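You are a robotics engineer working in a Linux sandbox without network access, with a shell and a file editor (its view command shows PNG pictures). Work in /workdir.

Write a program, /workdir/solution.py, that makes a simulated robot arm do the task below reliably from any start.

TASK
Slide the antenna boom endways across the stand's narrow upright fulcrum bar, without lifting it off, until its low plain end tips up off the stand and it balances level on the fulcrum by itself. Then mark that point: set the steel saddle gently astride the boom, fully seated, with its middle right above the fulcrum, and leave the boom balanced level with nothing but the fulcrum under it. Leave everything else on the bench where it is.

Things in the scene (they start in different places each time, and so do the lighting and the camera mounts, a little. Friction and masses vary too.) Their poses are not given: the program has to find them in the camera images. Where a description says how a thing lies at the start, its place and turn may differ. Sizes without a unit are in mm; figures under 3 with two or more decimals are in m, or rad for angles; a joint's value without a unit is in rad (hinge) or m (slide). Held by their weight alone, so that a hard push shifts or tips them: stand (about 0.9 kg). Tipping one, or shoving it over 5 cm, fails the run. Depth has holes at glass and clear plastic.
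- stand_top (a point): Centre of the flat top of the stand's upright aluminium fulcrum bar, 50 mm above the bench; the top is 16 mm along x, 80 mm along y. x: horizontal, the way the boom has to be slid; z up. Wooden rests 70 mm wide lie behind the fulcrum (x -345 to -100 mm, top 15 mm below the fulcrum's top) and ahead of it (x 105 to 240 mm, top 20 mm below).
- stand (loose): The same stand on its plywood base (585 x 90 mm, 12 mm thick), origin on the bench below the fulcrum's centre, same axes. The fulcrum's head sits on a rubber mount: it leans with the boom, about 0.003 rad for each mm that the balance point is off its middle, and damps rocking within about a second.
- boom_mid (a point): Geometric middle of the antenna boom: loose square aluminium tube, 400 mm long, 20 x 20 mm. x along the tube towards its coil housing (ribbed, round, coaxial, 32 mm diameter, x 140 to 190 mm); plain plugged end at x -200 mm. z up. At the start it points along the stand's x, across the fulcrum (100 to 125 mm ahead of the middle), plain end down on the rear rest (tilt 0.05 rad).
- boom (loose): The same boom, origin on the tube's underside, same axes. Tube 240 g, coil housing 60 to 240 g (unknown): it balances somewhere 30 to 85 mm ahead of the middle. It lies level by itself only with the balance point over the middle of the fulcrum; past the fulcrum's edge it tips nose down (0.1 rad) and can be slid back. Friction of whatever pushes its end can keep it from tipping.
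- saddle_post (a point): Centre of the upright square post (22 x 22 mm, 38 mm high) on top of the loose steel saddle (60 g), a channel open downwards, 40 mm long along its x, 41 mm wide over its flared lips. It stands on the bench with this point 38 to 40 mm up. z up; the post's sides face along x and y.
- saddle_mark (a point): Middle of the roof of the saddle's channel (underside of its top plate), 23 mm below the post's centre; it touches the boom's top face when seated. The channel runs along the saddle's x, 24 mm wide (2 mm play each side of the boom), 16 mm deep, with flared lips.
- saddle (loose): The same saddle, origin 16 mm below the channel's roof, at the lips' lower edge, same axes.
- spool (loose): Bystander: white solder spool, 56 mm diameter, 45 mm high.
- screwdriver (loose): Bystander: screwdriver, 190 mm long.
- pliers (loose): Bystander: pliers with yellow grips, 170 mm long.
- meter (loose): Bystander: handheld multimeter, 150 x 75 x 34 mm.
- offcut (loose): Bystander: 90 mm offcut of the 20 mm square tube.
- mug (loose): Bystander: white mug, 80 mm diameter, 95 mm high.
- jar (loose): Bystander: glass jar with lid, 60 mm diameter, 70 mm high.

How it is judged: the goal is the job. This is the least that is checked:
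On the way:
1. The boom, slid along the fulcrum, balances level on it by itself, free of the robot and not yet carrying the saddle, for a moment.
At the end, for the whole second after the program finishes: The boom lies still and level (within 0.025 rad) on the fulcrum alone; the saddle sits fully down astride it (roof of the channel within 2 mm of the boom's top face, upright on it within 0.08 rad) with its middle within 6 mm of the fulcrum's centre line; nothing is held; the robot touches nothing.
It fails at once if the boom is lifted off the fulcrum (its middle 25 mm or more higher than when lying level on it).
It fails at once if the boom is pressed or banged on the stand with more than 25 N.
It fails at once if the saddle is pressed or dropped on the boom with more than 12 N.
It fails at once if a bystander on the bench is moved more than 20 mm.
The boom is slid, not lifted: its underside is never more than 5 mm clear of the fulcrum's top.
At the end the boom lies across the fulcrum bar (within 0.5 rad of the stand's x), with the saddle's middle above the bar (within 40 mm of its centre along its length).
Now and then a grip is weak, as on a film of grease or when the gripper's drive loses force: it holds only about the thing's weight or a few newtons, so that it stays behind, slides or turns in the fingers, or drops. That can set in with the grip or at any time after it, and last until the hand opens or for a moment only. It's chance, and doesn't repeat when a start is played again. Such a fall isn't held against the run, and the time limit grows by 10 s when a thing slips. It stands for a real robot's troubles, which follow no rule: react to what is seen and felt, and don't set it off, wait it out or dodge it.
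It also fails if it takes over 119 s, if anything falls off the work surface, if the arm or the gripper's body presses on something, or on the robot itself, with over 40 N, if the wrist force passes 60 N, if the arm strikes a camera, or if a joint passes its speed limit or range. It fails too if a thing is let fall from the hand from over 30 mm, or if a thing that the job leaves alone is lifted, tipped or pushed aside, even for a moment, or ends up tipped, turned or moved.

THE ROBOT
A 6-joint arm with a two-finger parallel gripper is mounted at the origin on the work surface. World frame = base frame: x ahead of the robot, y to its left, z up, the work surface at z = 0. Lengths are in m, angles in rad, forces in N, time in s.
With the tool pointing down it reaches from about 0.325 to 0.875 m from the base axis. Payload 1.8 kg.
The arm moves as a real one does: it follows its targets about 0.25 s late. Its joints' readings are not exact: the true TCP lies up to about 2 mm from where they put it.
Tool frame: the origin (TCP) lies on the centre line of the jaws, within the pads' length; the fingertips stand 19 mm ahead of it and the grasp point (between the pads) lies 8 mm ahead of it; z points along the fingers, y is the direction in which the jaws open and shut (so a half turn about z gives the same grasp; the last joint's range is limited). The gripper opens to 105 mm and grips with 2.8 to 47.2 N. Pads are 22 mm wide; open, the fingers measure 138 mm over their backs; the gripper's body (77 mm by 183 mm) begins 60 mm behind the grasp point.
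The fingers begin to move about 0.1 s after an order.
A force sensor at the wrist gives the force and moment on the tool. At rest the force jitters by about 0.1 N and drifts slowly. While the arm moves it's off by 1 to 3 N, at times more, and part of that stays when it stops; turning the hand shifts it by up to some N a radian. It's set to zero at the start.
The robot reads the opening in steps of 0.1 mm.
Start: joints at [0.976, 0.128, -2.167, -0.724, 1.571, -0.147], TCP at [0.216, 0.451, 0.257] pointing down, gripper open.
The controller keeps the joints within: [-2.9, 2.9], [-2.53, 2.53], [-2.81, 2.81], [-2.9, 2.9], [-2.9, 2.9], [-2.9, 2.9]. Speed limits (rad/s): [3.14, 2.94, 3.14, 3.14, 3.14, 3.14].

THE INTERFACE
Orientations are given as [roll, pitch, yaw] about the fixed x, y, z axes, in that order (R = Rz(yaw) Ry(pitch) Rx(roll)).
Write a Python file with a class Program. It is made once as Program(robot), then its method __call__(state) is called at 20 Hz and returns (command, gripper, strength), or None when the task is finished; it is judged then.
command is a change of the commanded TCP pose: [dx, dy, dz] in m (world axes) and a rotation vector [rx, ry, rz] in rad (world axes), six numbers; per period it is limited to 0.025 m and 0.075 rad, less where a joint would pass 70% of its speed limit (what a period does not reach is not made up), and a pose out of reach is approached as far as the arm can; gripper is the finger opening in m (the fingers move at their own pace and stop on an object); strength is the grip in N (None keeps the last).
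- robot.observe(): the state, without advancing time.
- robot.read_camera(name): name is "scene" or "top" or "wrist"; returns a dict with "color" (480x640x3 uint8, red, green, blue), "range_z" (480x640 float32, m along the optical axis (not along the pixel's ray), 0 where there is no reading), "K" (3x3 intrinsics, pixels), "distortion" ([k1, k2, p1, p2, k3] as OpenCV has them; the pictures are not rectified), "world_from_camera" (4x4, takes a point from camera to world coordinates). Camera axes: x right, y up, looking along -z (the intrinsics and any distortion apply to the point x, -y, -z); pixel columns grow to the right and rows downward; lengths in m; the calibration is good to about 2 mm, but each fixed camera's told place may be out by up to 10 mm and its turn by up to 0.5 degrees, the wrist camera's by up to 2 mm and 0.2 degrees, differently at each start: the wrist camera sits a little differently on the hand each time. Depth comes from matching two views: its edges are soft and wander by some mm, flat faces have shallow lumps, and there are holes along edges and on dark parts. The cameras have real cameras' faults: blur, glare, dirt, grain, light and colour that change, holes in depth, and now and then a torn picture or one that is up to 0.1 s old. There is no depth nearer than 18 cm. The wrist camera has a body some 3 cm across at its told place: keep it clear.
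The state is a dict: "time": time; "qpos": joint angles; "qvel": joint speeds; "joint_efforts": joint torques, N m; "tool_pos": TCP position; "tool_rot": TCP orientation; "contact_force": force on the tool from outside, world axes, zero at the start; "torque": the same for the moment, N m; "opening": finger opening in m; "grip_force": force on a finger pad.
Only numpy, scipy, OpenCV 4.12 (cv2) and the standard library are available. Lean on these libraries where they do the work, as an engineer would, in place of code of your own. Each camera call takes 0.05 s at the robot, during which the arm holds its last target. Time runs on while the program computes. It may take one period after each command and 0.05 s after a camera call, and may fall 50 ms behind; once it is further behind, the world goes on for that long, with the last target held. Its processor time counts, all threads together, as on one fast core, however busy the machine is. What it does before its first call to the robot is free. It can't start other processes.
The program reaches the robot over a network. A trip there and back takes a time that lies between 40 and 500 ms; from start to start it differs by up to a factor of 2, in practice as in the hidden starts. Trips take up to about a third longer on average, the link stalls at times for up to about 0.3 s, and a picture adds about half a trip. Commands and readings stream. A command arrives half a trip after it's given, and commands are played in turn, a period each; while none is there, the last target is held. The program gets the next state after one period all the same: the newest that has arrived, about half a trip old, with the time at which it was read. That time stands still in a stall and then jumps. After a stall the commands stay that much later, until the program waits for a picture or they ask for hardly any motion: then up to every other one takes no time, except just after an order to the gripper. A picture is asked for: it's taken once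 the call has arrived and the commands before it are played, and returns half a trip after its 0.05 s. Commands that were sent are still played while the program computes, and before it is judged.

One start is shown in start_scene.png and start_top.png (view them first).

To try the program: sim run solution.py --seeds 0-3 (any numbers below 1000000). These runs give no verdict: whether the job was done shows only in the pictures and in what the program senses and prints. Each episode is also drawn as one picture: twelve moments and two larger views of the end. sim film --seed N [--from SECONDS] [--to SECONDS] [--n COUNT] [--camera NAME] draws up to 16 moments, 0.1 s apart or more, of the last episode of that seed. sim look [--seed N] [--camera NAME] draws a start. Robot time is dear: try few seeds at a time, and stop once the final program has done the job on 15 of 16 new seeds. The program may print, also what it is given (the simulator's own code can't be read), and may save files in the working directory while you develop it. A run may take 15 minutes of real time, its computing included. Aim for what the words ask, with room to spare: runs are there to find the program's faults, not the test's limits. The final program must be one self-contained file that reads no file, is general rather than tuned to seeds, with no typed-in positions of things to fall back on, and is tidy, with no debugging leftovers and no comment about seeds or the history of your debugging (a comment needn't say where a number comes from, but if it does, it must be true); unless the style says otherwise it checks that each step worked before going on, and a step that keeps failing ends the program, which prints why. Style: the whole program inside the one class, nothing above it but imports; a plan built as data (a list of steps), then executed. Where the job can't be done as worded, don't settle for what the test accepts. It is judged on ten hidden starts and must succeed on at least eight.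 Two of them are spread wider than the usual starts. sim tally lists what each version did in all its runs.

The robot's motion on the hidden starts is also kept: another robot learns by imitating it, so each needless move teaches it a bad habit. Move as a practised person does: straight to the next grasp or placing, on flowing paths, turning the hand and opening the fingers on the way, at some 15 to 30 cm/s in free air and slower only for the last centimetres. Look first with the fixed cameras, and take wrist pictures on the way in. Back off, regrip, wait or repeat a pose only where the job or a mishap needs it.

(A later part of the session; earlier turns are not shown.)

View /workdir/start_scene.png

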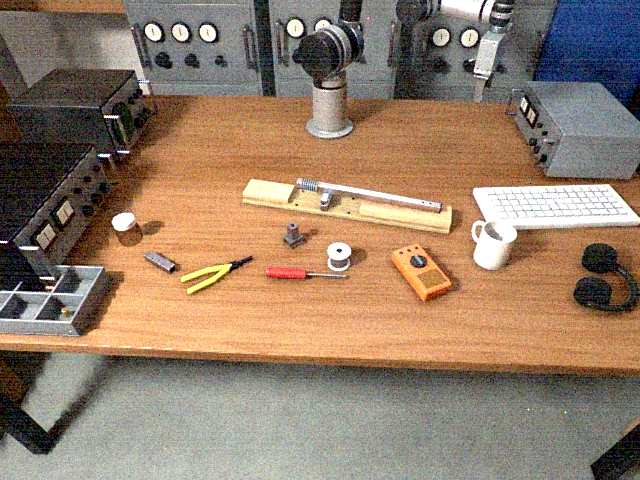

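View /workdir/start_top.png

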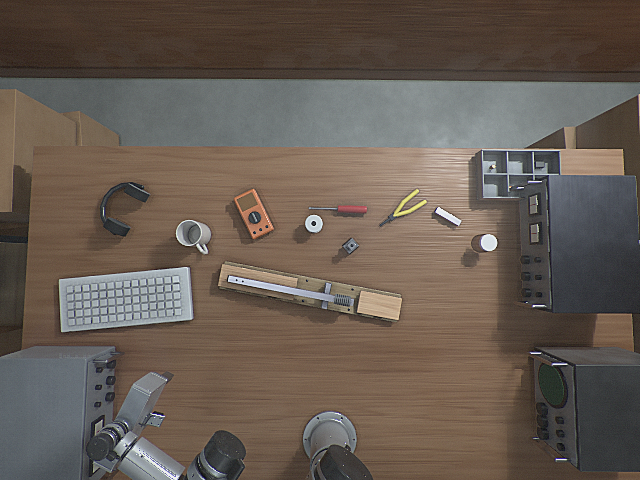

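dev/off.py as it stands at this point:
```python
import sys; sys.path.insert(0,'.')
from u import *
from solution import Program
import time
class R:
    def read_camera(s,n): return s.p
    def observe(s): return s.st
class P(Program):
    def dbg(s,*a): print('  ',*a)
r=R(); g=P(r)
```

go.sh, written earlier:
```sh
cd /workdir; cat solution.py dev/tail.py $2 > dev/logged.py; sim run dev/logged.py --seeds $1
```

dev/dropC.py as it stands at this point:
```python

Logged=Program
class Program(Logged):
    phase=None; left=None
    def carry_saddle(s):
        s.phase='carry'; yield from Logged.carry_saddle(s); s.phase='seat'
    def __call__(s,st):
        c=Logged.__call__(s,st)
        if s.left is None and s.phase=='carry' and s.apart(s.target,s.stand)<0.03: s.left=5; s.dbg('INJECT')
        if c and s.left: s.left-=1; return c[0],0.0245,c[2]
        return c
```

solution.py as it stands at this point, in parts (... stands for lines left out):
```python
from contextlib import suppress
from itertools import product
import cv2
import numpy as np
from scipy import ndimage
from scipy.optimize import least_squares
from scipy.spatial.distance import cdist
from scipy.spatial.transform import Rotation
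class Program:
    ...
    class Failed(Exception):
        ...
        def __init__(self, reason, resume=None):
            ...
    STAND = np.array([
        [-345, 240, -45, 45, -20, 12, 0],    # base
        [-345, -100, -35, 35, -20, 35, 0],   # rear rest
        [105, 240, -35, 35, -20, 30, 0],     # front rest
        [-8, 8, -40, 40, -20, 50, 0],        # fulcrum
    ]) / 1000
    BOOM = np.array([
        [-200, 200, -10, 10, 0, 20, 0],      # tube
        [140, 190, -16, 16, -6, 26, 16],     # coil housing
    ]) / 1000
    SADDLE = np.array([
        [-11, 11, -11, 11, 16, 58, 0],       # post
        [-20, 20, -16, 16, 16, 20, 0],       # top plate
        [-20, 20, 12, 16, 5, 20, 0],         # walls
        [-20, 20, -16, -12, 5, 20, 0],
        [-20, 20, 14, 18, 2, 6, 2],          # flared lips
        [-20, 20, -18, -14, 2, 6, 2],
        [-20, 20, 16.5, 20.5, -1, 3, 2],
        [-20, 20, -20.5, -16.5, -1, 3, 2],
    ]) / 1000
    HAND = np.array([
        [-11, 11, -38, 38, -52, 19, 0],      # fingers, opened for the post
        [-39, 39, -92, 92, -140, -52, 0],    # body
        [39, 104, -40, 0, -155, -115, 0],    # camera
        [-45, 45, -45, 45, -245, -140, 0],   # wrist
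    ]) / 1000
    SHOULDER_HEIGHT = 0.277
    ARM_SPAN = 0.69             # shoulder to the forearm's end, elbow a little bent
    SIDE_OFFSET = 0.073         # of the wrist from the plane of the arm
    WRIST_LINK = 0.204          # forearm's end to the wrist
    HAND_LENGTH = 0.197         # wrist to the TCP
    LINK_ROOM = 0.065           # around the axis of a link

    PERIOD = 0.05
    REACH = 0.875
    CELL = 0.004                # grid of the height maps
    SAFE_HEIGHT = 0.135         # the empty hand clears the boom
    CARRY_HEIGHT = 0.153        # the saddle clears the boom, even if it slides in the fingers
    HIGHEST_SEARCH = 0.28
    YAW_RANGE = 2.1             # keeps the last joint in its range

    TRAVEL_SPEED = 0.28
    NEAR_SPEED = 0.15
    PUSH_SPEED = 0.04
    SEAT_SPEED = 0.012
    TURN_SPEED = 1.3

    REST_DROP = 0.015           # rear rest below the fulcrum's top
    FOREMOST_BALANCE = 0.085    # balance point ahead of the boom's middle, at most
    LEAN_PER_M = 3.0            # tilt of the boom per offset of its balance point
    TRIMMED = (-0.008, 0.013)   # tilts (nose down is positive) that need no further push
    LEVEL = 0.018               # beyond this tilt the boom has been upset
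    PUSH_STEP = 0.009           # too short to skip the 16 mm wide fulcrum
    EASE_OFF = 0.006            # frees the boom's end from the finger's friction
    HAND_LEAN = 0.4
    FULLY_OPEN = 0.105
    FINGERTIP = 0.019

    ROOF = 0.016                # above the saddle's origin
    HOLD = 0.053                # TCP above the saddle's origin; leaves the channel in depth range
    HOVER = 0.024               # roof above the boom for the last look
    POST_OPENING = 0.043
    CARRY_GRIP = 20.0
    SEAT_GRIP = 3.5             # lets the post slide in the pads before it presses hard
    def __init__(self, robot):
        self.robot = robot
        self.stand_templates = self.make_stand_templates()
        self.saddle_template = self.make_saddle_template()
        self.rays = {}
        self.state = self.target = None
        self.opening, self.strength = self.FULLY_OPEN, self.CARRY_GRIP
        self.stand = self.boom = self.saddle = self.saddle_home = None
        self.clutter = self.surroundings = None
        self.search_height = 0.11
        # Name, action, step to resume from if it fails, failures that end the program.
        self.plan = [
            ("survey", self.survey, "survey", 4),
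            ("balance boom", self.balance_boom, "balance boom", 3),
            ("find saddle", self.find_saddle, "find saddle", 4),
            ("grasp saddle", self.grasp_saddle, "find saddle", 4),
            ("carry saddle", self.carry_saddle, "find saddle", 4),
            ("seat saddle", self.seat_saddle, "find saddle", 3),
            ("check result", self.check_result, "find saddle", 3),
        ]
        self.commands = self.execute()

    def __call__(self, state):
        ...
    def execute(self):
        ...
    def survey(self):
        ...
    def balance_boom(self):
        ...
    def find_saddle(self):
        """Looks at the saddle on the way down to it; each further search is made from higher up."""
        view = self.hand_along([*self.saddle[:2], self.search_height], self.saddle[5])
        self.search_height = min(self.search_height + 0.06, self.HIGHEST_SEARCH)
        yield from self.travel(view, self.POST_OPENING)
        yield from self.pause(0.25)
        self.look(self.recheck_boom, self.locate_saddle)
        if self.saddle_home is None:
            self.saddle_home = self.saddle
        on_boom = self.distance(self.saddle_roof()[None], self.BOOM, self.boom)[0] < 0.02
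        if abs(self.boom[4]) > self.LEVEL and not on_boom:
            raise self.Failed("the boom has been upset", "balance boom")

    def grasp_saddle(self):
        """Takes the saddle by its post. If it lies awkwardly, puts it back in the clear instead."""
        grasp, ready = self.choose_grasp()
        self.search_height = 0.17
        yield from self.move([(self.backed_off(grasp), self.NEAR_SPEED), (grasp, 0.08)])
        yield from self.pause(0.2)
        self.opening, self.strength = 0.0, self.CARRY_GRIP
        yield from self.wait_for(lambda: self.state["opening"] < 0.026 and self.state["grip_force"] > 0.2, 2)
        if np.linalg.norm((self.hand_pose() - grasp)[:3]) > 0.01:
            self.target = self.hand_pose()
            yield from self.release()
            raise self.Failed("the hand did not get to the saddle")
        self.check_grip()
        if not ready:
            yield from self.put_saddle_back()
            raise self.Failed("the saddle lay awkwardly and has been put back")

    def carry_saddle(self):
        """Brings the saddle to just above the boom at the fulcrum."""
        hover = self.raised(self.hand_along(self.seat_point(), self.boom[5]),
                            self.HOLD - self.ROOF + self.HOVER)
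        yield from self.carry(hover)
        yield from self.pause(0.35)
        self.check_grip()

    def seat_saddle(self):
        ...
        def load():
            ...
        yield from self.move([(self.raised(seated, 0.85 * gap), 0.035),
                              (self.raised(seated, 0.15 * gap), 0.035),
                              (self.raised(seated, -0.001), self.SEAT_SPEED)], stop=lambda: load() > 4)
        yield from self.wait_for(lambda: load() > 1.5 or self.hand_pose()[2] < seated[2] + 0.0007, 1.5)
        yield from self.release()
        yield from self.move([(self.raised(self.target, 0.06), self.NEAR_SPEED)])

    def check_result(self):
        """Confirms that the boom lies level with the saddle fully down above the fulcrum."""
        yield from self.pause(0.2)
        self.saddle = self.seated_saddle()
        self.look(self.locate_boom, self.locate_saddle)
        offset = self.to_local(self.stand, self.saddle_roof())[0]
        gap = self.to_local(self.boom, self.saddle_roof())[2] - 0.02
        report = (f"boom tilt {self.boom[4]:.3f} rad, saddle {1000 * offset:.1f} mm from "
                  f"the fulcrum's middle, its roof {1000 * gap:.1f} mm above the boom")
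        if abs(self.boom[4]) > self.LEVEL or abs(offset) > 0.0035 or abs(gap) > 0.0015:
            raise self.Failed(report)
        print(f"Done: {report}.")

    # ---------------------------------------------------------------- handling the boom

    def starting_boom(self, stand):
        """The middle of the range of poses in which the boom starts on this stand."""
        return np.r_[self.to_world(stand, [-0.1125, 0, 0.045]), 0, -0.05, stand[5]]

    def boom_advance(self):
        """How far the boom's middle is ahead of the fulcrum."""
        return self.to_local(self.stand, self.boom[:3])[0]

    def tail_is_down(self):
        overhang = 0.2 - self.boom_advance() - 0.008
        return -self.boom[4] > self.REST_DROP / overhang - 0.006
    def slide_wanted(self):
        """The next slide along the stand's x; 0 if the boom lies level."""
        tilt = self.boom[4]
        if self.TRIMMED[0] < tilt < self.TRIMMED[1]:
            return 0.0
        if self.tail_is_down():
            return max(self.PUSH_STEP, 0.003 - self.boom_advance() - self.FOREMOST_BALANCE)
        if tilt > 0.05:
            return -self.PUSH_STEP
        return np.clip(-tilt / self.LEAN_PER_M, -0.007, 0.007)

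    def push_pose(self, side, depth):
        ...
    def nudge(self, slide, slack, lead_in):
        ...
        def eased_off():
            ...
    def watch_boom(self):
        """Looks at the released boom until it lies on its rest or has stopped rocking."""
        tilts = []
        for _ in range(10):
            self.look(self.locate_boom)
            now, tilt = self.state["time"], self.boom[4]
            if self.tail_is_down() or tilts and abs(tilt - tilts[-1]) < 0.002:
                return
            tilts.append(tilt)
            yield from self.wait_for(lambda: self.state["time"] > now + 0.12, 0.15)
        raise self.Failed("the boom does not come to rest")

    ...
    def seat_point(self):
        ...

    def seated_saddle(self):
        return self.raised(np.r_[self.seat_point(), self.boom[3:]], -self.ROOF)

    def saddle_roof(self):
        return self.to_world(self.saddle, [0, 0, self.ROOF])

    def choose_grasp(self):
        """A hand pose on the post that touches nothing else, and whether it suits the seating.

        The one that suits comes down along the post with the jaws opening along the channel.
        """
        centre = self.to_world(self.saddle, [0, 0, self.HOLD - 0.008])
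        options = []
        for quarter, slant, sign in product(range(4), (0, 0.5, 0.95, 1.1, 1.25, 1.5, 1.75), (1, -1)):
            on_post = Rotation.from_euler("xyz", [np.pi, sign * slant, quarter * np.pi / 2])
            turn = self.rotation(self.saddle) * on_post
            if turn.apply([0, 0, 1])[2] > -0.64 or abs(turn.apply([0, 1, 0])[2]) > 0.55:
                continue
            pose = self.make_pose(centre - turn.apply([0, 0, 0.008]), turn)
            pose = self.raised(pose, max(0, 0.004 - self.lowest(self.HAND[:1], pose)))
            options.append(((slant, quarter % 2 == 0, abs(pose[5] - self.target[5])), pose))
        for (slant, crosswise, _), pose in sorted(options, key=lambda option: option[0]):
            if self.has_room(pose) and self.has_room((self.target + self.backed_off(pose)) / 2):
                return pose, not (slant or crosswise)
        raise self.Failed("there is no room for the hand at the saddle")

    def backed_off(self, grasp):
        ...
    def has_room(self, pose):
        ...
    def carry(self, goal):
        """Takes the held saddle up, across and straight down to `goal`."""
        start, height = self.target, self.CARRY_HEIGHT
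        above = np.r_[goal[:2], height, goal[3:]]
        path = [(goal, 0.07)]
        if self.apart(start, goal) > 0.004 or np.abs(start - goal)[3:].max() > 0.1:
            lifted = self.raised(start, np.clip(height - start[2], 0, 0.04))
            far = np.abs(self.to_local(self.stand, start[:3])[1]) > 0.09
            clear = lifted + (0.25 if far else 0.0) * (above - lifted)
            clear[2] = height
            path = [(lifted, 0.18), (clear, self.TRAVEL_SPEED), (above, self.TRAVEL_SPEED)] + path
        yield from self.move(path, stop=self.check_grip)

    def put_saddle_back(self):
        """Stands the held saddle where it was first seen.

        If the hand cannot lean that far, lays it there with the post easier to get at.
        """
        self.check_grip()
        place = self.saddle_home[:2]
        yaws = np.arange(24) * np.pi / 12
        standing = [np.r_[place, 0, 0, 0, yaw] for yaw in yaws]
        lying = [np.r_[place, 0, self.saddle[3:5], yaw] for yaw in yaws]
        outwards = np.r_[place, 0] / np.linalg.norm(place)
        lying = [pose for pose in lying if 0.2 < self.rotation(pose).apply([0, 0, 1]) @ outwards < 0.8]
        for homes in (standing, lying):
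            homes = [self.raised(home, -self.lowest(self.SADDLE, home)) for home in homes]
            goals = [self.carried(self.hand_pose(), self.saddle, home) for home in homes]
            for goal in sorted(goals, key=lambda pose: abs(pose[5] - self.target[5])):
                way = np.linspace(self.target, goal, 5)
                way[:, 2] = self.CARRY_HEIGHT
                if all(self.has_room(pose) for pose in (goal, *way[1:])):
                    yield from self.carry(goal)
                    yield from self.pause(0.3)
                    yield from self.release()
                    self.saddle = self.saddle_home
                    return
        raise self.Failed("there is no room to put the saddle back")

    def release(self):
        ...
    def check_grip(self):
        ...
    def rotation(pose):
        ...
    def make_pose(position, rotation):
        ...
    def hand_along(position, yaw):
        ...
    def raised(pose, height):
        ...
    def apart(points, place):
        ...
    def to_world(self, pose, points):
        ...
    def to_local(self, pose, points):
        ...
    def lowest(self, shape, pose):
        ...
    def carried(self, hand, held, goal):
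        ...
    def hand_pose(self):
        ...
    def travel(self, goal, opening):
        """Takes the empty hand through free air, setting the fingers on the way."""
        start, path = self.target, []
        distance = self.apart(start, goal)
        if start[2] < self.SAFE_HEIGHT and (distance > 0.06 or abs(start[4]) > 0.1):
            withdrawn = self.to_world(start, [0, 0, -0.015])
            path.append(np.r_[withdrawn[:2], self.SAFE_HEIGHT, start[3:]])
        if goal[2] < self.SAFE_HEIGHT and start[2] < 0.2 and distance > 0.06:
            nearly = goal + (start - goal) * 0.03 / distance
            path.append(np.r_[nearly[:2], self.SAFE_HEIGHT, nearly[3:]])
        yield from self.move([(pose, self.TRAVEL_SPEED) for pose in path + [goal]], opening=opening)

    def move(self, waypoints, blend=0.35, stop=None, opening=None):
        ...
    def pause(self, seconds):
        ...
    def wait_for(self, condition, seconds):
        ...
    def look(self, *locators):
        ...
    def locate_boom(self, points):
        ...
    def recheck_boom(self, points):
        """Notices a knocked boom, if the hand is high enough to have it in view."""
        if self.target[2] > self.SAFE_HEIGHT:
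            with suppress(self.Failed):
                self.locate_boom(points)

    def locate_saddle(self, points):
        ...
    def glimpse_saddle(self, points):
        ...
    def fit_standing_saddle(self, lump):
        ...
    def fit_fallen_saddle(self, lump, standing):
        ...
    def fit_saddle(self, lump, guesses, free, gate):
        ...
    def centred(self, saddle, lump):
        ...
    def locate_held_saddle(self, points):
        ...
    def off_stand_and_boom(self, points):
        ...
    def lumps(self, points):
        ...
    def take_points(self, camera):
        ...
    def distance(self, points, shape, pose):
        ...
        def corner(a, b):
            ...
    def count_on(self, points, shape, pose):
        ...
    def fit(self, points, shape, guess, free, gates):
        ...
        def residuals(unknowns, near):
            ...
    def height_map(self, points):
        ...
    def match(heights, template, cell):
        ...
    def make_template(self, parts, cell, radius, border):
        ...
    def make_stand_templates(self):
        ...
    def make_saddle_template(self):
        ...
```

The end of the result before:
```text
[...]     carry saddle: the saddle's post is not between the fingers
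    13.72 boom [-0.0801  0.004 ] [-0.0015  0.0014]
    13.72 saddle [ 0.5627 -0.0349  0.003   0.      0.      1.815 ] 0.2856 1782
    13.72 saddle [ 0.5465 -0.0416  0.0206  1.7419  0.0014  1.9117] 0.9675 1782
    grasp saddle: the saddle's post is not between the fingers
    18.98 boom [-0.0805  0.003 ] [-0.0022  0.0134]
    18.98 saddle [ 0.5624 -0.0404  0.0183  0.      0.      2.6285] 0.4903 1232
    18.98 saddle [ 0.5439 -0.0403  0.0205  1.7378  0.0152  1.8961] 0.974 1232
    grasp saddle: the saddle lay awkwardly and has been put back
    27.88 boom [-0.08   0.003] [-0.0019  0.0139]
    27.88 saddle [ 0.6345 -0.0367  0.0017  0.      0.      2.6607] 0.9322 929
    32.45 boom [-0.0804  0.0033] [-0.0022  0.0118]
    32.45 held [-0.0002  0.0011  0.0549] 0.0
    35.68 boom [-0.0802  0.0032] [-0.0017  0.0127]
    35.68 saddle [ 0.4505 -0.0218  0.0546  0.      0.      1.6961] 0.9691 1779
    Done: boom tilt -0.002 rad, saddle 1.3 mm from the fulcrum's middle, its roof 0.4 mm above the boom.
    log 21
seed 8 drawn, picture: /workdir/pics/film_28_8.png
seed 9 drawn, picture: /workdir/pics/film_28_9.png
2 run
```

```bash
cd /workdir; cat > dev/a11.py <<'E'
from off import *
d=pickle.load(open('data/r_21.pkl','rb'))
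for st,c,t in d['st']:
    if 15.8<st['time']<17.8: print(round(st['time'],2),st['tool_pos'],t,round(st['opening'],4),round(st['grip_force'],1),c[1],st['contact_force'].round(1))
d=pickle.load(open('data/r_19.pkl','rb')); pics=d['pics']
def pts(i): r.p,r.st=pics[i][1:]; return g.take_points('wrist')
r.p,r.st=pics[0][1:]; g.survey()
ims=[]
for i in range(1,len(pics)):
    P=pts(i); g.target=g.hand_pose()
    if g.state['time']<10: g.locate_boom(P); continue
    if not 17<g.state['time']<21: continue
    g.saddle[:2]=[.53,-.05]; g.recheck_boom(P); g.locate_saddle(P); print(g.target,g.saddle, g.to_local(g.stand,g.to_world(g.saddle,[0,0,.045]))); ims.append(pics[i][1]['color'][...,::-1])
    def hr(pose):
        ok=Program.has_room(g,pose); o=g.surroundings[g.surroundings[:,2]<.1][::5]; b=o[g.distance(o,g.HAND,pose)<.003]
        print('  ',pose,ok,len(b),g.to_local(pose,b).mean(0) if len(b) else '',b[:,2].mean() if len(b) else ''); return ok
    g.has_room=hr
    try: g.choose_grasp()
    except g.Failed as e: print(e)
cv2.imwrite('m.png',np.hstack(ims))
E
python3 dev/a11.py
```

View /workdir/m.png

```text
15.83 [ 0.592  -0.0147  0.0763] [ 0.6028 -0.0205  0.0351  3.1396  0.7919  0.3395] 0.043 0.0 0.043 [-1.1 -1.5  0.8]
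15.88 [ 0.5976 -0.0137  0.0717] [ 0.6002 -0.0214  0.0324  3.1396  0.7919  0.3395] 0.043 0.0 0.043 [-0.7 -2.2 -0.5]
15.93 [ 0.6026 -0.0127  0.0669] [ 0.5978 -0.0223  0.0299  3.1396  0.7919  0.3395] 0.043 0.0 0.043 [-0.1 -1.3 -0.1]
15.98 [ 0.6062 -0.0116  0.062 ] [ 0.5959 -0.023   0.0279  3.1396  0.7919  0.3395] 0.043 0.0 0.043 [ 0.2 -0.7 -1. ]
16.03 [ 0.6084 -0.0107  0.0572] [ 0.5945 -0.0234  0.0265  3.1396  0.7919  0.3395] 0.043 0.0 0.043 [-0.5 -1.2 -0.5]
16.08 [ 0.6093 -0.0106  0.0527] [ 0.5937 -0.0237  0.0256  3.1396  0.7919  0.3395] 0.043 0.0 0.043 [-0.5 -0.2 -0.4]
16.13 [ 0.6091 -0.011   0.0489] [ 0.5934 -0.0238  0.0253  3.1396  0.7919  0.3395] 0.043 0.0 0.043 [-0.2 -0.6 -1. ]
16.18 [ 0.608  -0.0118  0.0457] [ 0.5933 -0.0239  0.0252  3.1396  0.7919  0.3395] 0.043 0.0 0.043 [-1.2 -0.7 -0.9]
16.23 [ 0.6067 -0.0133  0.0429] [ 0.5933 -0.0239  0.0252  3.1396  0.7919  0.3395] 0.043 0.0 0.043 [-0.9 -1.2 -1.9]
16.28 [ 0.6062 -0.0153  0.0417] [ 0.5933 -0.0239  0.0252  3.1396  0.7919  0.3395] 0.043 0.0 0.043 [-0.7 -1.  -0.3]
16.33 [ 0.6048 -0.0172  0.0404] [ 0.5933 -0.0239  0.0252  3.1396  0.7919  0.3395] 0.043 0.0 0.043 [-0.3 -1.4  0.1]
16.38 [ 0.6027 -0.0189  0.0381] [ 0.5933 -0.0239  0.0252  3.1396  0.7919  0.3395] 0.043 0.0 0.043 [ 0.  -0.6  0.1]
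16.43 [ 0.6006 -0.0203  0.0356] [ 0.5933 -0.0239  0.0252  3.1396  0.7919  0.3395] 0.043 0.0 0.043 [-1.1 -0.8 -0.6]
16.48 [ 0.5985 -0.0213  0.0331] [ 0.5933 -0.0239  0.0252  3.1396  0.7919  0.3395] 0.043 0.0 0.0 [-1.  -1.2 -0.7]
16.53 [ 0.5969 -0.0221  0.0311] [ 0.5933 -0.0239  0.0252  3.1396  0.7919  0.3395] 0.043 0.0 0.0 [-0.8 -1.3 -0.7]
16.58 [ 0.5958 -0.0226  0.0296] [ 0.5933 -0.0239  0.0252  3.1396  0.7919  0.3395] 0.043 0.0 0.0 [-0.6 -1.1 -1. ]
16.63 [ 0.5951 -0.0229  0.0286] [ 0.5933 -0.0239  0.0252  3.1396  0.7919  0.3395] 0.043 0.0 0.0 [-0.9 -1.3 -0.7]
16.68 [ 0.5947 -0.0231  0.0278] [ 0.5933 -0.0239  0.0252  3.1396  0.7919  0.3395] 0.043 0.0 0.0 [-0.8 -1.2 -0.7]
16.73 [ 0.5944 -0.0232  0.0273] [ 0.5933 -0.0239  0.0252  3.1396  0.7919  0.3395] 0.043 0.0 0.0 [-1.  -1.3 -0.5]
16.78 [ 0.5942 -0.0233  0.027 ] [ 0.5933 -0.0239  0.0252  3.1396  0.7919  0.3395] 0.0427 0.0 0.0 [-1.1 -1.4 -0.2]
16.83 [ 0.5941 -0.0233  0.0268] [ 0.5933 -0.0239  0.0252  3.1396  0.7919  0.3395] 0.0377 0.0 0.0 [-0.7 -1.4 -0.3]
16.88 [ 0.594  -0.0233  0.0266] [ 0.5933 -0.0239  0.0252  3.1396  0.7919  0.3395] 0.0298 0.0 0.0 [-0.7 -1.4 -0.4]
16.93 [ 0.5939 -0.0234  0.0265] [ 0.5933 -0.0239  0.0255  3.1396  0.7919  0.3395] 0.0218 20.0 0.0 [-0.6 -3.   0.4]
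16.98 [ 0.5939 -0.0234  0.0265] [ 0.5933 -0.0239  0.0265  3.1396  0.7919  0.3395] 0.0218 20.0 0.0 [-0.7 -1.2  0.9]
17.03 [ 0.5939 -0.0234  0.0264] [ 0.5933 -0.0239  0.0291  3.1396  0.7919  0.3395] 0.0218 20.0 0.0 [-0.8 -1.1  1.3]
17.08 [ 0.5939 -0.0234  0.0265] [ 0.5933 -0.0239  0.0336  3.1396  0.7919  0.3395] 0.0218 20.0 0.0 [-0.9 -1.1  1.8]
17.13 [ 0.5939 -0.0233  0.0265] [ 0.5933 -0.0239  0.0401  3.1396  0.7911  0.3399] 0.0218 20.0 0.0 [-0.6 -1.2  1.1]
17.18 [ 0.5938 -0.0234  0.0264] [ 0.5934 -0.0239  0.0482  3.1396  0.7864  0.3418] 0.022 3.5 0.0 [-0.6 -1.4  0.1]
17.23 [ 0.5937 -0.0233  0.0263] [ 0.5937 -0.0241  0.0577  3.1396  0.7738  0.3469] 0.022 1.7 0.0 [-0.7 -1.4 -0.4]
17.28 [ 0.5937 -0.0233  0.0263] [ 0.5941 -0.0245  0.0679  3.1397  0.7494  0.3568] 0.022 1.5 0.0 [-0.7 -1.5 -0.4]
17.33 [ 0.5937 -0.0234  0.0263] [ 0.5947 -0.0251  0.0789  3.1397  0.7121  0.3719] 0.022 1.5 0.0 [-0.7 -1.4 -0.3]
17.38 [ 0.5937 -0.0233  0.0263] [ 0.5956 -0.0258  0.0904  3.1397  0.6634  0.3917] 0.022 1.5 0.0 [-0.8 -1.4 -0.4]
17.43 [ 0.5937 -0.0234  0.0263] [ 0.5966 -0.0267  0.1023  3.1398  0.6072  0.4145] 0.022 1.5 0.0 [-0.7 -1.5 -0.3]
17.48 [ 0.5933 -0.0233  0.0266] [ 0.5977 -0.0276  0.1143  3.1398  0.5477  0.4386] 0.022 1.5 0.0 [-0.6 -1.4 -1. ]
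17.53 [ 0.5922 -0.0232  0.0288] [ 0.5987 -0.0286  0.1258  3.1399  0.4874  0.4631] 0.022 1.5 0.0 [-1.1 -1.8 -2.1]
17.58 [ 0.5921 -0.0232  0.0339] [ 0.5998 -0.0295  0.1358  3.1399  0.4272  0.4875] 0.022 1.5 0.0 [-0.7 -1.9 -1.5]
17.63 [ 0.5922 -0.0233  0.0413] [ 0.6009 -0.0304  0.1437  3.14    0.367   0.5119] 0.0215 1.3 0.0 [ 0.2 -1.8 -1.6]
17.68 [ 0.5913 -0.0235  0.05  ] [ 0.6008 -0.0304  0.1438  3.14    0.3654  0.5112] 0.009 0.0 0.0 [-0.8 -2.1 -1.5]
17.73 [ 0.5921 -0.024   0.0594] [ 0.6006 -0.0303  0.1443  3.14    0.3585  0.508 ] 0.0031 0.0 0.0 [-0.4 -1.9 -0.5]
17.78 [ 0.5934 -0.0246  0.0695] [ 0.6002 -0.0299  0.1455  3.1401  0.3417  0.5002] 0.0011 0.0 0.0 [-0.4 -2.  -0.5]
[0.443  0.037  0.1688 3.1433 0.0013 0.9752] [ 0.5413 -0.0414  0.0206  1.7428 -0.0085  5.0726] [0.0826 0.0724 0.0129]
   [ 0.4945 -0.059   0.0255  3.1295 -0.7928  0.3687] False 327 [-0.0013 -0.0483 -0.0681] 0.07195629084557802
   [ 0.4945 -0.059   0.0255  3.1536  0.7928 -2.7728] False 327 [ 0.0013  0.0483 -0.0681] 0.07195629084557802
   [ 0.4953 -0.0587  0.0261  3.131  -0.6428  0.3665] False 339 [-0.0119 -0.0496 -0.0666] 0.071881339817036
   [ 0.4953 -0.0587  0.0261  3.1522  0.6428 -2.7751] False 339 [ 0.0119  0.0496 -0.0666] 0.071881339817036
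   [ 0.4963 -0.0583  0.0263  3.132  -0.4928  0.3647] False 324 [-0.0205 -0.0525 -0.0633] 0.0718731945941045
   [ 0.4963 -0.0583  0.0263  3.1512  0.4928 -2.7769] False 324 [ 0.0205  0.0525 -0.0633] 0.0718731945941045
   [ 0.498  -0.0577  0.0254  3.1329 -0.2428  0.3623] False 200 [-0.0279 -0.0649 -0.0535] 0.07005390581334828
   [ 0.498  -0.0577  0.0254  3.1503  0.2428 -2.7793] False 200 [ 0.0279  0.0649 -0.0535] 0.07005390581334828
   [ 0.4999 -0.057   0.0234  3.1331  0.0072  0.3601] False 4 [-0.0116 -0.0357  0.0158] 0.00737439236871644
   [ 0.4999 -0.057   0.0234  3.1501 -0.0072 -2.7815] False 4 [0.0116 0.0357 0.0158] 0.00737439236871644
there is no room for the hand at the saddle
[ 0.541  -0.0402  0.2322  3.1402 -0.0051  0.3654] [ 0.5416 -0.0432  0.0207  1.7366  0.0105  5.062 ] [0.0827 0.0743 0.0133]
   [ 0.4946 -0.0603  0.0256  3.1564 -0.7865  0.3392] False 94 [-0.0036 -0.0438 -0.0656] 0.06979542538344426
   [ 0.4946 -0.0603  0.0256  3.1268  0.7865 -2.8024] False 94 [ 0.0036  0.0438 -0.0656] 0.06979542538344426
   [ 0.4954 -0.06    0.0262  3.1546 -0.6365  0.3419] False 102 [-0.0132 -0.0463 -0.0626] 0.06916133082727881
   [ 0.4954 -0.06    0.0262  3.1286  0.6365 -2.7997] False 102 [ 0.0132  0.0463 -0.0626] 0.06916133082727881
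   [ 0.4964 -0.0597  0.0263  3.1534 -0.4865  0.3441] False 90 [-0.0189 -0.054  -0.0577] 0.06909141663455129
   [ 0.4964 -0.0597  0.0263  3.1298  0.4865 -2.7975] False 90 [ 0.0189  0.054  -0.0577] 0.06909141663455129
   [ 0.4981 -0.0591  0.0254  3.1523 -0.2366  0.3471] False 52 [-0.0258 -0.0732 -0.0474] 0.06623229318414221
   [ 0.4981 -0.0591  0.0254  3.1308  0.2366 -2.7945] False 52 [ 0.0258  0.0732 -0.0474] 0.06623229318414221
   [ 0.5    -0.0584  0.0235  3.152   0.0134  0.3498] False 7 [-0.0115 -0.0367  0.0154] 0.008663950754401819
   [ 0.5    -0.0584  0.0235  3.1311 -0.0134 -2.7918] False 7 [0.0115 0.0367 0.0154] 0.008663950754401819
there is no room for the hand at the saddle
[ 0.5418 -0.0427  0.2788  3.1428  0.0003  0.3498] [ 0.542  -0.0433  0.0208  1.7406  0.016   5.0839] [0.0833 0.0754 0.0132]
   [ 0.4953 -0.0615  0.0258  3.1643 -0.7905  0.3553] False 72 [-0.0038 -0.0463 -0.0637] 0.06864863396434699
   [ 0.4953 -0.0615  0.0258  3.1188  0.7905 -2.7863] False 72 [ 0.0038  0.0463 -0.0637] 0.06864863396434699
   [ 0.4962 -0.0611  0.0264  3.1616 -0.6405  0.3596] False 73 [-0.0127 -0.0497 -0.0625] 0.06968393606080865
   [ 0.4962 -0.0611  0.0264  3.1216  0.6405 -2.782 ] False 73 [ 0.0127  0.0497 -0.0625] 0.06968393606080865
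   [ 0.4971 -0.0608  0.0265  3.1597 -0.4905  0.363 ] False 67 [-0.0187 -0.0561 -0.0579] 0.06970870593029814
   [ 0.4971 -0.0608  0.0265  3.1234  0.4905 -2.7786] False 67 [ 0.0187  0.0561 -0.0579] 0.06970870593029814
   [ 0.4989 -0.0601  0.0257  3.1581 -0.2406  0.3676] False 34 [-0.0267 -0.0746 -0.0489] 0.06802822732387924
   [ 0.4989 -0.0601  0.0257  3.1251  0.2406 -2.774 ] False 34 [ 0.0267  0.0746 -0.0489] 0.06802822732387924
   [ 0.5007 -0.0594  0.0237  3.1576  0.0094  0.3717] False 4 [-0.0117 -0.0363  0.0173] 0.007134264594122766
   [ 0.5007 -0.0594  0.0237  3.1256 -0.0094 -2.7699] False 4 [0.0117 0.0363 0.0173] 0.007134264594122766
there is no room for the hand at the saddle
```

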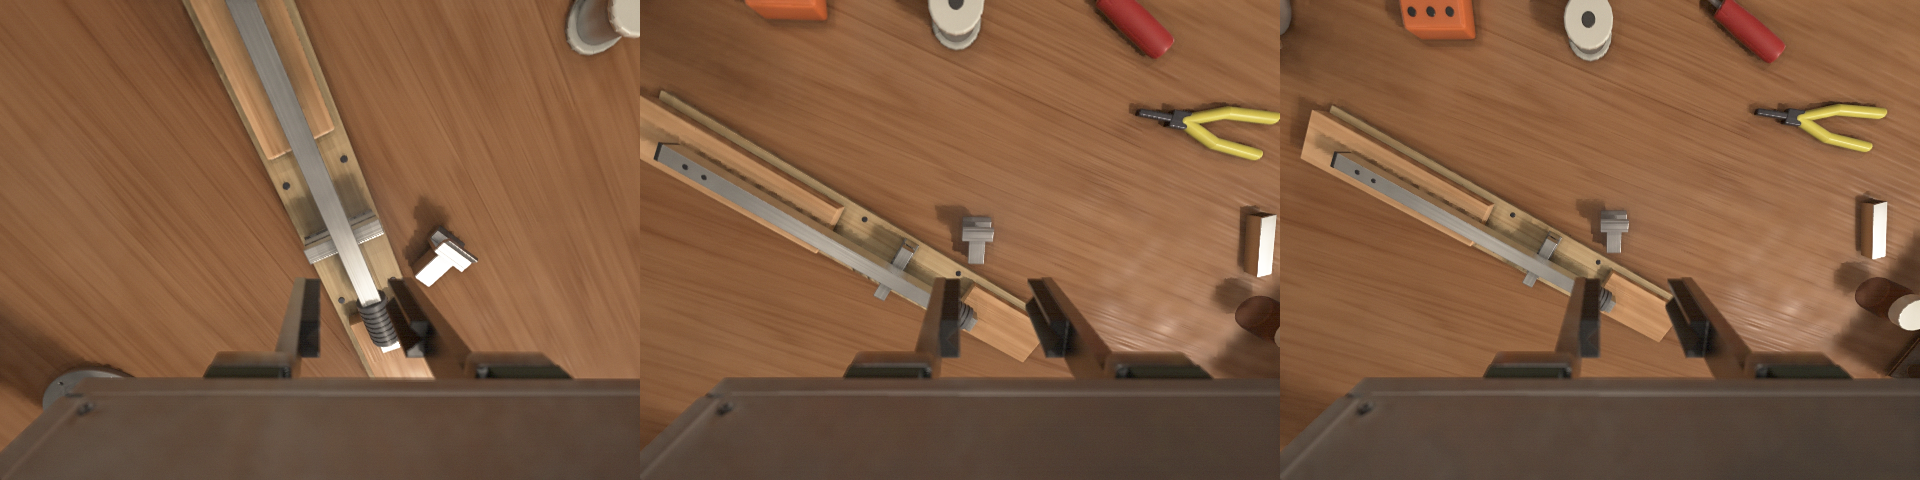

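```bash
cd /workdir; python3 - <<'E'
s=open('solution.py').read()
def rep(a,b):
    global s
    assert s.count(a)==1,(s.count(a),a)
    s=s.replace(a,b)
def between(a,b,new):
    global s
    i=s.index(a); j=s.index(b); s=s[:i]+new+s[j:]
rep('self.grasp_saddle, "find saddle", 4)','self.grasp_saddle, "find saddle", 7)')
between('''        centre = self.to_world(self.saddle, [0, 0, self.HOLD - 0.008])''','''        raise self.Failed("there is no room for the hand''','''        slants = (0, 0.5, 0.95, 1.1, 1.25, 1.5, 1.75)
        options = []
        for deeper, slant, sign, quarter in product((0, 0.008), slants, (1, -1), range(4)):
            on_post = Rotation.from_euler("xyz", [np.pi, sign * slant, quarter * np.pi / 2])
            turn = self.rotation(self.saddle) * on_post
            if turn.apply([0, 0, 1])[2] > -0.64 or abs(turn.apply([0, 1, 0])[2]) > 0.55:
                continue
            centre = self.to_world(self.saddle, [0, 0, self.HOLD - self.GRASP_POINT - deeper])
            pose = self.make_pose(centre - turn.apply([0, 0, self.GRASP_POINT]), turn)
            pose = self.raised(pose, max(0, 0.004 - self.lowest(self.HAND[:1], pose)))
            drawbacks = (deeper, slant, quarter % 2 == 0)
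            options.append((drawbacks, abs(pose[5] - self.target[5]), pose))
        for drawbacks, _, pose in sorted(options, key=lambda option: option[:2]):
            if self.has_room(pose) and self.has_room((self.target + self.backed_off(pose)) / 2):
                return pose, not any(drawbacks)
''')
rep("    FINGERTIP = 0.019\n","    FINGERTIP = 0.019           # ahead of the TCP\n    GRASP_POINT = 0.008\n")
rep('''        on_boom = self.distance(self.saddle_roof()[None], self.BOOM, self.boom)[0] < 0.02
        if abs(self.boom[4]) > self.LEVEL and not on_boom:''','''        if abs(self.boom[4]) > self.LEVEL and not self.saddle_is_on_boom():''')
rep('''    def choose_grasp''','''    def saddle_is_on_boom(self):
        roof = self.saddle_roof()
        return roof[2] > 0.05 and self.distance(roof[None], self.BOOM, self.boom)[0] < 0.02

    def choose_grasp''')
rep('''        self.opening, self.strength = 0.0, self.CARRY_GRIP
''','''        self.opening = 0.0
        self.strength = self.SEAT_GRIP if self.saddle_is_on_boom() else self.CARRY_GRIP
''')
between("    def check_result","    # ---------------------------------------------------------------- handling the boom",'''    def check_result(self):
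        """Confirms that the boom lies level with the saddle fully down above the fulcrum."""

        def judge(points):
            self.saddle, _ = self.fit(self.off_stand_and_boom(points), self.SADDLE, self.saddle,
                                      [1, 2, 3, 4], (0.003,))
            offset = self.to_local(self.stand, self.saddle_roof())[0]
            gap = self.to_local(self.boom, self.saddle_roof())[2] - 0.02
            askew = np.linalg.norm(self.rotation(self.saddle).apply([0, 0, 1])
                                   - self.rotation(self.boom).apply([0, 0, 1]))
            report = (f"boom tilt {self.boom[4]:.3f} rad; saddle {1000 * offset:.1f} mm from the "
                      f"fulcrum's middle, {1000 * gap:.1f} mm off its seat, {askew:.3f} rad askew")
            if abs(self.boom[4]) > self.LEVEL or abs(offset) > 0.0035 or abs(gap) > 0.0015 or askew > 0.07:
                raise self.Failed(report)
            print(f"Done: {report}.")

        yield from self.pause(0.2)
        self.saddle = self.seated_saddle()
        self.look(self.locate_boom, self.locate_saddle, judge)

''')
rep("    SAFE_HEIGHT = 0.135         # the empty hand clears the boom\n","    HEADROOM = 0.06             # TCP above the boom, for the leaning hand to clear it\n")
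rep("if self.target[2] > self.SAFE_HEIGHT:","if self.target[2] > self.CARRY_HEIGHT:")
rep('''        distance = self.apart(start, goal)
''','''        distance = self.apart(start, goal)
        safe = self.to_world(self.boom, [[-0.2, 0, 0.02], [0.19, 0, 0.026]])[:, 2].max() + self.HEADROOM
''')
s=s.replace("self.SAFE_HEIGHT","safe")
open('solution.py','w').write(s)
open('dev/over.py','w').write('''
Logged=Program
class Program(Logged):
    a=b=True
    def nudge(s,slide,slack,lead):
        if s.a: s.a=False; slide+=0.014; s.dbg('INJECT overshoot')
        yield from Logged.nudge(s,slide,slack,lead)
    def seated_saddle(s):
        p=Logged.seated_saddle(s)
        if s.b: s.b=False; p[:3]=s.to_world(p,[-0.012,0,0]); s.dbg('INJECT misplace')
        return p
''')
E
bash dev/go.sh 9 dev/over.py; bash dev/go.sh 11 dev/dropC.py | grep -v "push\|boom \["
```

```text
seed 9: ran (42.81 s, 1.27 s of it while the program computed)
  peaks (forces smoothed over 0.04 s; joint_speed as a share of its limit): {'wrist_N': 5.61, 'joint_speed': 0.4}
  printed:
    2.45 boom [-0.1096  0.0035] [-0.0488  0.0093]
    2.45 saddle [ 0.633  -0.0401  0.0016  0.      0.     -0.2138] 0.929 2338
    2.45 INJECT overshoot
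    2.45  push 0.0416 0.0
    5.72 boom [-0.0656  0.0047] [0.1201 0.0055]
    6.21 boom [-0.0652  0.0045] [0.1201 0.0037]
    8.85 boom [-0.0661  0.0041] [0.1197 0.0082]
    8.85 saddle [ 0.6324 -0.0396  0.0014  0.      0.     -0.1954] 0.9831 2608
    8.85  push -0.009 0.0
    11.32 boom [-0.0762  0.0046] [0.0843 0.0031]
    11.81 boom [-0.0769  0.0045] [0.0266 0.0057]
    12.30 boom [-0.0772  0.0044] [0.0496 0.0048]
    12.78 boom [-0.0768  0.0044] [0.0261 0.0055]
    13.28 boom [-0.0765  0.0045] [0.0418 0.0042]
    13.77 boom [-0.076   0.0045] [0.0292 0.0056]
    14.26 boom [-0.077   0.0044] [0.0373 0.0043]
    14.75 boom [-0.0761  0.0045] [0.0312 0.0048]
    15.24 boom [-0.0769  0.0044] [0.0342 0.0052]
    15.73 boom [-0.0766  0.0044] [0.0323 0.005 ]
    15.73  push -0.007 -0.0011
    17.88 boom [-0.0801  0.0051] [-0.0099 -0.0093]
    18.37 boom [-0.0805  0.0051] [-0.0024 -0.0084]
    18.86 boom [-0.0805  0.0053] [-0.0024 -0.0087]
    21.00 saddle [ 0.6311 -0.0383  0.0017  0.      0.     -0.1975] 0.9662 1807
    25.32 boom [-0.0803  0.0051] [-0.0019 -0.0069]
    25.32 held [0.0002 0.0012 0.0547] 0.0
    25.32 INJECT misplace
    28.81 boom [-0.0811  0.0051] [-0.0084 -0.007 ]
    28.81 saddle [ 0.4498 -0.0094  0.0545  0.      0.      1.6902] 0.9608 1809
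    29.24 boom [-0.0804  0.005 ] [-0.0085 -0.007 ]
    29.24 saddle [ 0.4498 -0.0088  0.0545  0.      0.      1.6809] 0.9631 1733
    29.69 boom [-0.0808  0.005 ] [-0.0089 -0.0071]
    29.69 saddle [ 0.4498 -0.0089  0.0545  0.      0.      1.6845] 0.9602 1761
    check result: boom tilt -0.009 rad; saddle -12.2 mm from the fulcrum's middle, 0.4 mm off its seat, 0.013 rad askew
    30.78 boom [-0.08    0.0051] [-0.0084 -0.0067]
    30.78 saddle [ 0.4498 -0.0096  0.0545  0.      0.      1.68  ] 0.96 1699
    carry saddle: the saddle's post is not between the fingers
    34.42 boom [-0.0795  0.0051] [-0.0076 -0.0074]
    34.42 saddle [ 0.4476 -0.0113  0.0545  0.      0.      1.7037] 0.9556 1758
    37.83 boom [-0.0799 -0.0095] [-0.0043  0.1084]
    37.83 held [-0.0005  0.0015  0.055 ] 0.0
    41.17 boom [-0.0803 -0.0096] [-0.0048  0.1088]
    41.17 saddle [ 0.4459 -0.0211  0.0546  0.      0.      1.797 ] 0.9663 1897
    Done: boom tilt -0.005 rad; saddle 0.2 mm from the fulcrum's middle, 0.4 mm off its seat, 0.009 rad askew.
    log 22
seed 9 drawn, picture: /workdir/pics/film_29_9.png
1 run
seed 11: ran (36.33 s, 0.98 s of it while the program computed)
  peaks (forces smoothed over 0.04 s; joint_speed as a share of its limit): {'wrist_N': 5.88, 'joint_speed': 0.57}
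  printed:
    2.51 saddle [ 0.6527 -0.1692  0.0011  0.      0.      2.5475] 0.8576 625
    11.27 saddle [ 0.6537 -0.1702  0.0015  0.      0.      2.5576] 0.968 1752
    14.36 INJECT
    carry saddle: the saddle's post is not between the fingers
    17.24 saddle [ 0.5153 -0.0271  0.0021  0.      0.      1.3485] 0.2967 1601
    17.24 saddle [ 0.4972 -0.025   0.0205  1.7397  0.0058  1.3015] 0.9725 1601
    grasp saddle: the saddle lay awkwardly and has been put back
    26.70 saddle [ 0.6549 -0.1704  0.0015  0.      0.      2.363 ] 0.9512 963
    31.55 held [0.     0.0014 0.0546] 0.0
    34.78 saddle [0.4458 0.0384 0.0542 0.     0.     1.3721] 0.9631 1790
    Done: boom tilt 0.007 rad; saddle -1.3 mm from the fulcrum's middle, 0.2 mm off its seat, 0.006 rad askew.
    log 23
seed 11 drawn, picture: /workdir/pics/film_30_11.png
1 run
```

```bash
cd /workdir; python3 - <<'E'
import pickle,numpy as np
np.set_printoptions(precision=4,suppress=True,linewidth=160)
d=pickle.load(open('data/r_22.pkl','rb'))
for st,c,t in d['st']:
    if 32.4<st['time']<33.7: print(round(st['time'],2),st['tool_pos'],t[:3],round(st['opening'],4),round(st['grip_force'],1),c[1:],st['contact_force'].round(1))
s=open('solution.py').read()
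def rep(a,b):
    global s
    assert s.count(a)==1,(s.count(a),a)
    s=s.replace(a,b)
def between(a,b,new):
    global s
    i=s.index(a); j=s.index(b); s=s[:i]+new+s[j:]
rep("    LEAN_PER_M = 3.0            # tilt of the boom per offset of its balance point\n",
"""    TUBE_MASS = 0.24
    COIL_CENTRE = 0.165         # ahead of the boom's middle
    MOUNT_GIVE = 9.0            # lean of the fulcrum per kg m that the boom is out of balance
""")
rep('''        return np.clip(-tilt / self.LEAN_PER_M, -0.007, 0.007)''','''        mass = self.TUBE_MASS * self.COIL_CENTRE / (self.COIL_CENTRE + self.boom_advance())
        return np.clip(-tilt / (self.MOUNT_GIVE * mass), -0.006, 0.006)''')
rep('''until it lies on its rest or has stopped rocking."""
        tilts = []''','''until it is still, or clearly stays down at one end."""
        previous = np.nan''')
rep('''            if self.tail_is_down() or tilts and abs(tilt - tilts[-1]) < 0.002:
                return
            tilts.append(tilt)
''','''            on_edge = tilt * previous > 0 and all(0.025 < abs(t) < 0.05 for t in (tilt, previous))
            if self.tail_is_down() or on_edge or abs(tilt - previous) < 0.002:
                return
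            previous = tilt
''')
rep('''        yield from self.carry(hover)
''','''        if self.saddle_is_on_boom():
            # Slowly off the boom, so that the channel does not drag it.
            lifted = self.raised(self.target, max(self.HOVER, hover[2] - self.target[2]))
            yield from self.move([(self.raised(self.target, 0.008), self.SEAT_SPEED), (lifted, 0.03),
                                  (hover, 0.05)], stop=self.check_grip)
        else:
            yield from self.carry(hover)
''')
between("        path = [(goal, 0.07)]","    def put_saddle_back",'''        lifted = self.raised(start, np.clip(height - start[2], 0, 0.04))
        beside_boom = abs(self.to_local(self.stand, start[:3])[1]) < 0.09
        clear = lifted + (0.0 if beside_boom else 0.25) * (above - lifted)
        clear[2] = height
        yield from self.move([(lifted, 0.18), (clear, self.TRAVEL_SPEED), (above, self.TRAVEL_SPEED),
                              (goal, 0.07)], stop=self.check_grip)

''')
open('solution.py','w').write(s)
E
bash dev/go.sh 13 dev/over.py
```

```text
32.43 [ 0.4507 -0.0085  0.1096] [ 0.4497 -0.0088  0.1075] 0.0377 0.0 (0.0, 3.5) [-1.4 -1.6  0.1]
32.48 [ 0.4506 -0.0085  0.1094] [ 0.4497 -0.0088  0.1075] 0.0298 0.0 (0.0, 3.5) [-1.4 -1.6 -0.1]
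32.53 [ 0.4505 -0.0085  0.1093] [ 0.4497 -0.0088  0.1078] 0.022 3.4 (0.0, 3.5) [-1.8 -2.4  0.9]
32.58 [ 0.4506 -0.0085  0.1093] [ 0.4497 -0.0088  0.1088] 0.022 3.5 (0.0, 3.5) [-2.  -1.3  2.1]
32.63 [ 0.4506 -0.0085  0.1092] [ 0.4497 -0.0088  0.1114] 0.022 3.5 (0.0, 3.5) [-2.2 -1.3  3.1]
32.68 [ 0.4507 -0.0085  0.1093] [ 0.4497 -0.0088  0.1159] 0.022 3.5 (0.0, 3.5) [-2.1 -1.1  4. ]
32.73 [ 0.4505 -0.0085  0.1091] [ 0.4497 -0.0088  0.1223] 0.022 3.5 (0.0, 3.5) [-1.5 -1.7  0.2]
32.78 [ 0.4503 -0.0085  0.1089] [ 0.4497 -0.0093  0.1301] 0.022 3.5 (0.0, 3.5) [-1.4 -1.8  0.2]
32.83 [ 0.4502 -0.0084  0.1087] [ 0.4498 -0.0105  0.1376] 0.022 3.5 (0.0, 3.5) [-1.2 -1.5  0.1]
32.88 [ 0.4502 -0.0084  0.1087] [ 0.4499 -0.0126  0.1436] 0.022 3.5 (0.0, 3.5) [-1.4 -1.8  0.1]
32.93 [ 0.4502 -0.0084  0.1087] [ 0.4501 -0.0151  0.1469] 0.022 3.5 (0.0, 3.5) [-1.4 -1.7  0. ]
32.98 [ 0.4502 -0.0084  0.1087] [ 0.4502 -0.0175  0.1476] 0.022 3.5 (0.0, 3.5) [-1.4 -1.6  0.1]
33.03 [ 0.4495 -0.0083  0.1084] [ 0.4503 -0.0193  0.146 ] 0.022 3.5 (0.0, 3.5) [-0.7 -1.1 -0.1]
33.08 [ 0.4478 -0.008   0.1089] [ 0.4504 -0.0202  0.143 ] 0.022 3.5 (0.0, 3.5) [-1.3 -1.8 -1.6]
33.13 [ 0.4464 -0.0077  0.1116] [ 0.4504 -0.0205  0.1397] 0.022 3.5 (0.0, 3.5) [-1.3 -2.2 -1.4]
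33.18 [ 0.4452 -0.0076  0.1161] [ 0.4504 -0.0205  0.1367] 0.022 3.5 (0.0, 3.5) [-1.  -1.5 -1.5]
33.23 [ 0.4445 -0.008   0.1218] [ 0.4504 -0.0205  0.1343] 0.022 3.5 (0.0, 3.5) [-1.2 -1.4 -1. ]
33.28 [ 0.445  -0.0092  0.1283] [ 0.4504 -0.0205  0.1326] 0.0218 3.4 (0.0, 3.5) [-1.6 -1.   0.3]
33.33 [ 0.4459 -0.0108  0.1342] [ 0.4503 -0.0204  0.1329] 0.0092 0.0 (0.0, 3.5) [-1.3 -1.8  0.8]
33.38 [ 0.4467 -0.0127  0.1388] [ 0.4502 -0.02    0.1345] 0.0032 0.0 (0.0, 3.5) [-1.6 -1.   0.6]
33.43 [ 0.4476 -0.0146  0.1414] [ 0.4497 -0.019   0.1383] 0.0011 0.0 (0.0, 3.5) [-1.9 -1.8  0.5]
33.48 [ 0.4484 -0.0162  0.1422] [ 0.449  -0.0174  0.1444] 0.0005 0.0 (0.0, 3.5) [-1.8 -2.2 -0.5]
33.53 [ 0.4487 -0.0175  0.142 ] [ 0.4481 -0.0155  0.1519] 0.0005 0.0 (0.0, 3.5) [-1.5 -1.8  0.1]
33.58 [ 0.4483 -0.0182  0.1403] [ 0.4472 -0.0136  0.1593] 0.0005 0.0 (0.043, 3.5) [-2.  -0.7 -1.1]
33.63 [ 0.4487 -0.0188  0.1386] [ 0.4465 -0.0121  0.1651] 0.0005 0.0 (0.043, 3.5) [-1.4 -1.4 -0.4]
33.68 [ 0.4491 -0.0192  0.1367] [ 0.4461 -0.0112  0.1684] 0.0005 0.0 (0.043, 3.5) [-1.1 -1.4 -0. ]
seed 13: ran (35.33 s, 1.27 s of it while the program computed)
  peaks (forces smoothed over 0.04 s; joint_speed as a share of its limit): {'wrist_N': 5.91, 'joint_speed': 0.53}
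  printed:
    2.52 boom [-0.1195  0.0039] [-0.0471 -0.0085]
    2.52 saddle [0.5613 0.0352 0.0013 0.     0.     0.852 ] 0.9683 2145
    2.52 INJECT overshoot
    2.52  push 0.0515 0.0
    6.00 boom [-0.0682  0.0033] [ 0.1225 -0.0064]
    6.47 boom [-0.0679  0.0033] [ 0.1229 -0.0041]
    9.09 boom [-0.0679  0.0026] [0.1222 0.0016]
    9.09 saddle [0.5614 0.0333 0.0014 0.     0.     0.85  ] 0.9796 2153
    9.09  push -0.009 0.0
    11.57 boom [-0.0766  0.0034] [ 0.1275 -0.0099]
    12.03 boom [-0.076   0.0033] [ 0.1275 -0.0093]
    12.03  push -0.009 0.0006
    14.00 boom [-0.0867  0.0035] [-0.0214 -0.0092]
    14.47 boom [-0.0875  0.0035] [-0.0077 -0.0085]
    14.93 boom [-0.0881  0.0035] [-0.0071 -0.008 ]
    16.75 saddle [0.5604 0.0336 0.0013 0.     0.     0.8691] 0.9678 1708
    20.61 boom [-0.0825  0.0032] [-0.0064 -0.0073]
    20.61 held [-0.0008  0.0016  0.0549] 0.0
    20.61 INJECT misplace
    24.23 boom [-0.0828  0.0034] [-0.0141 -0.0084]
    24.23 saddle [0.451  0.0008 0.0538 0.     0.     1.4839] 0.9771 1838
    24.67 boom [-0.0828  0.0033] [-0.0141 -0.0083]
    24.67 saddle [0.4509 0.0004 0.0538 0.     0.     1.4831] 0.9666 1767
    25.12 boom [-0.0825  0.0033] [-0.0139 -0.0082]
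    25.12 saddle [0.451  0.0006 0.0538 0.     0.     1.4748] 0.965 1687
    check result: boom tilt -0.014 rad; saddle -12.6 mm from the fulcrum's middle, 0.2 mm off its seat, 0.007 rad askew
    26.20 boom [-0.0826  0.0032] [-0.0143 -0.0083]
    26.20 saddle [0.451  0.0006 0.0539 0.     0.     1.4767] 0.9639 1691
    30.49 boom [-0.083   0.0012] [-0.0066  0.006 ]
    30.49 held [-0.0011  0.0016  0.055 ] 0.0
    33.73 boom [-0.0825  0.0013] [-0.0071  0.0061]
    33.73 saddle [ 0.4488 -0.012   0.0541  0.      0.      1.5076] 0.9741 1816
    Done: boom tilt -0.007 rad; saddle 0.7 mm from the fulcrum's middle, 0.2 mm off its seat, 0.007 rad askew.
    log 24
seed 13 drawn, picture: /workdir/pics/film_31_13.png
1 run
```

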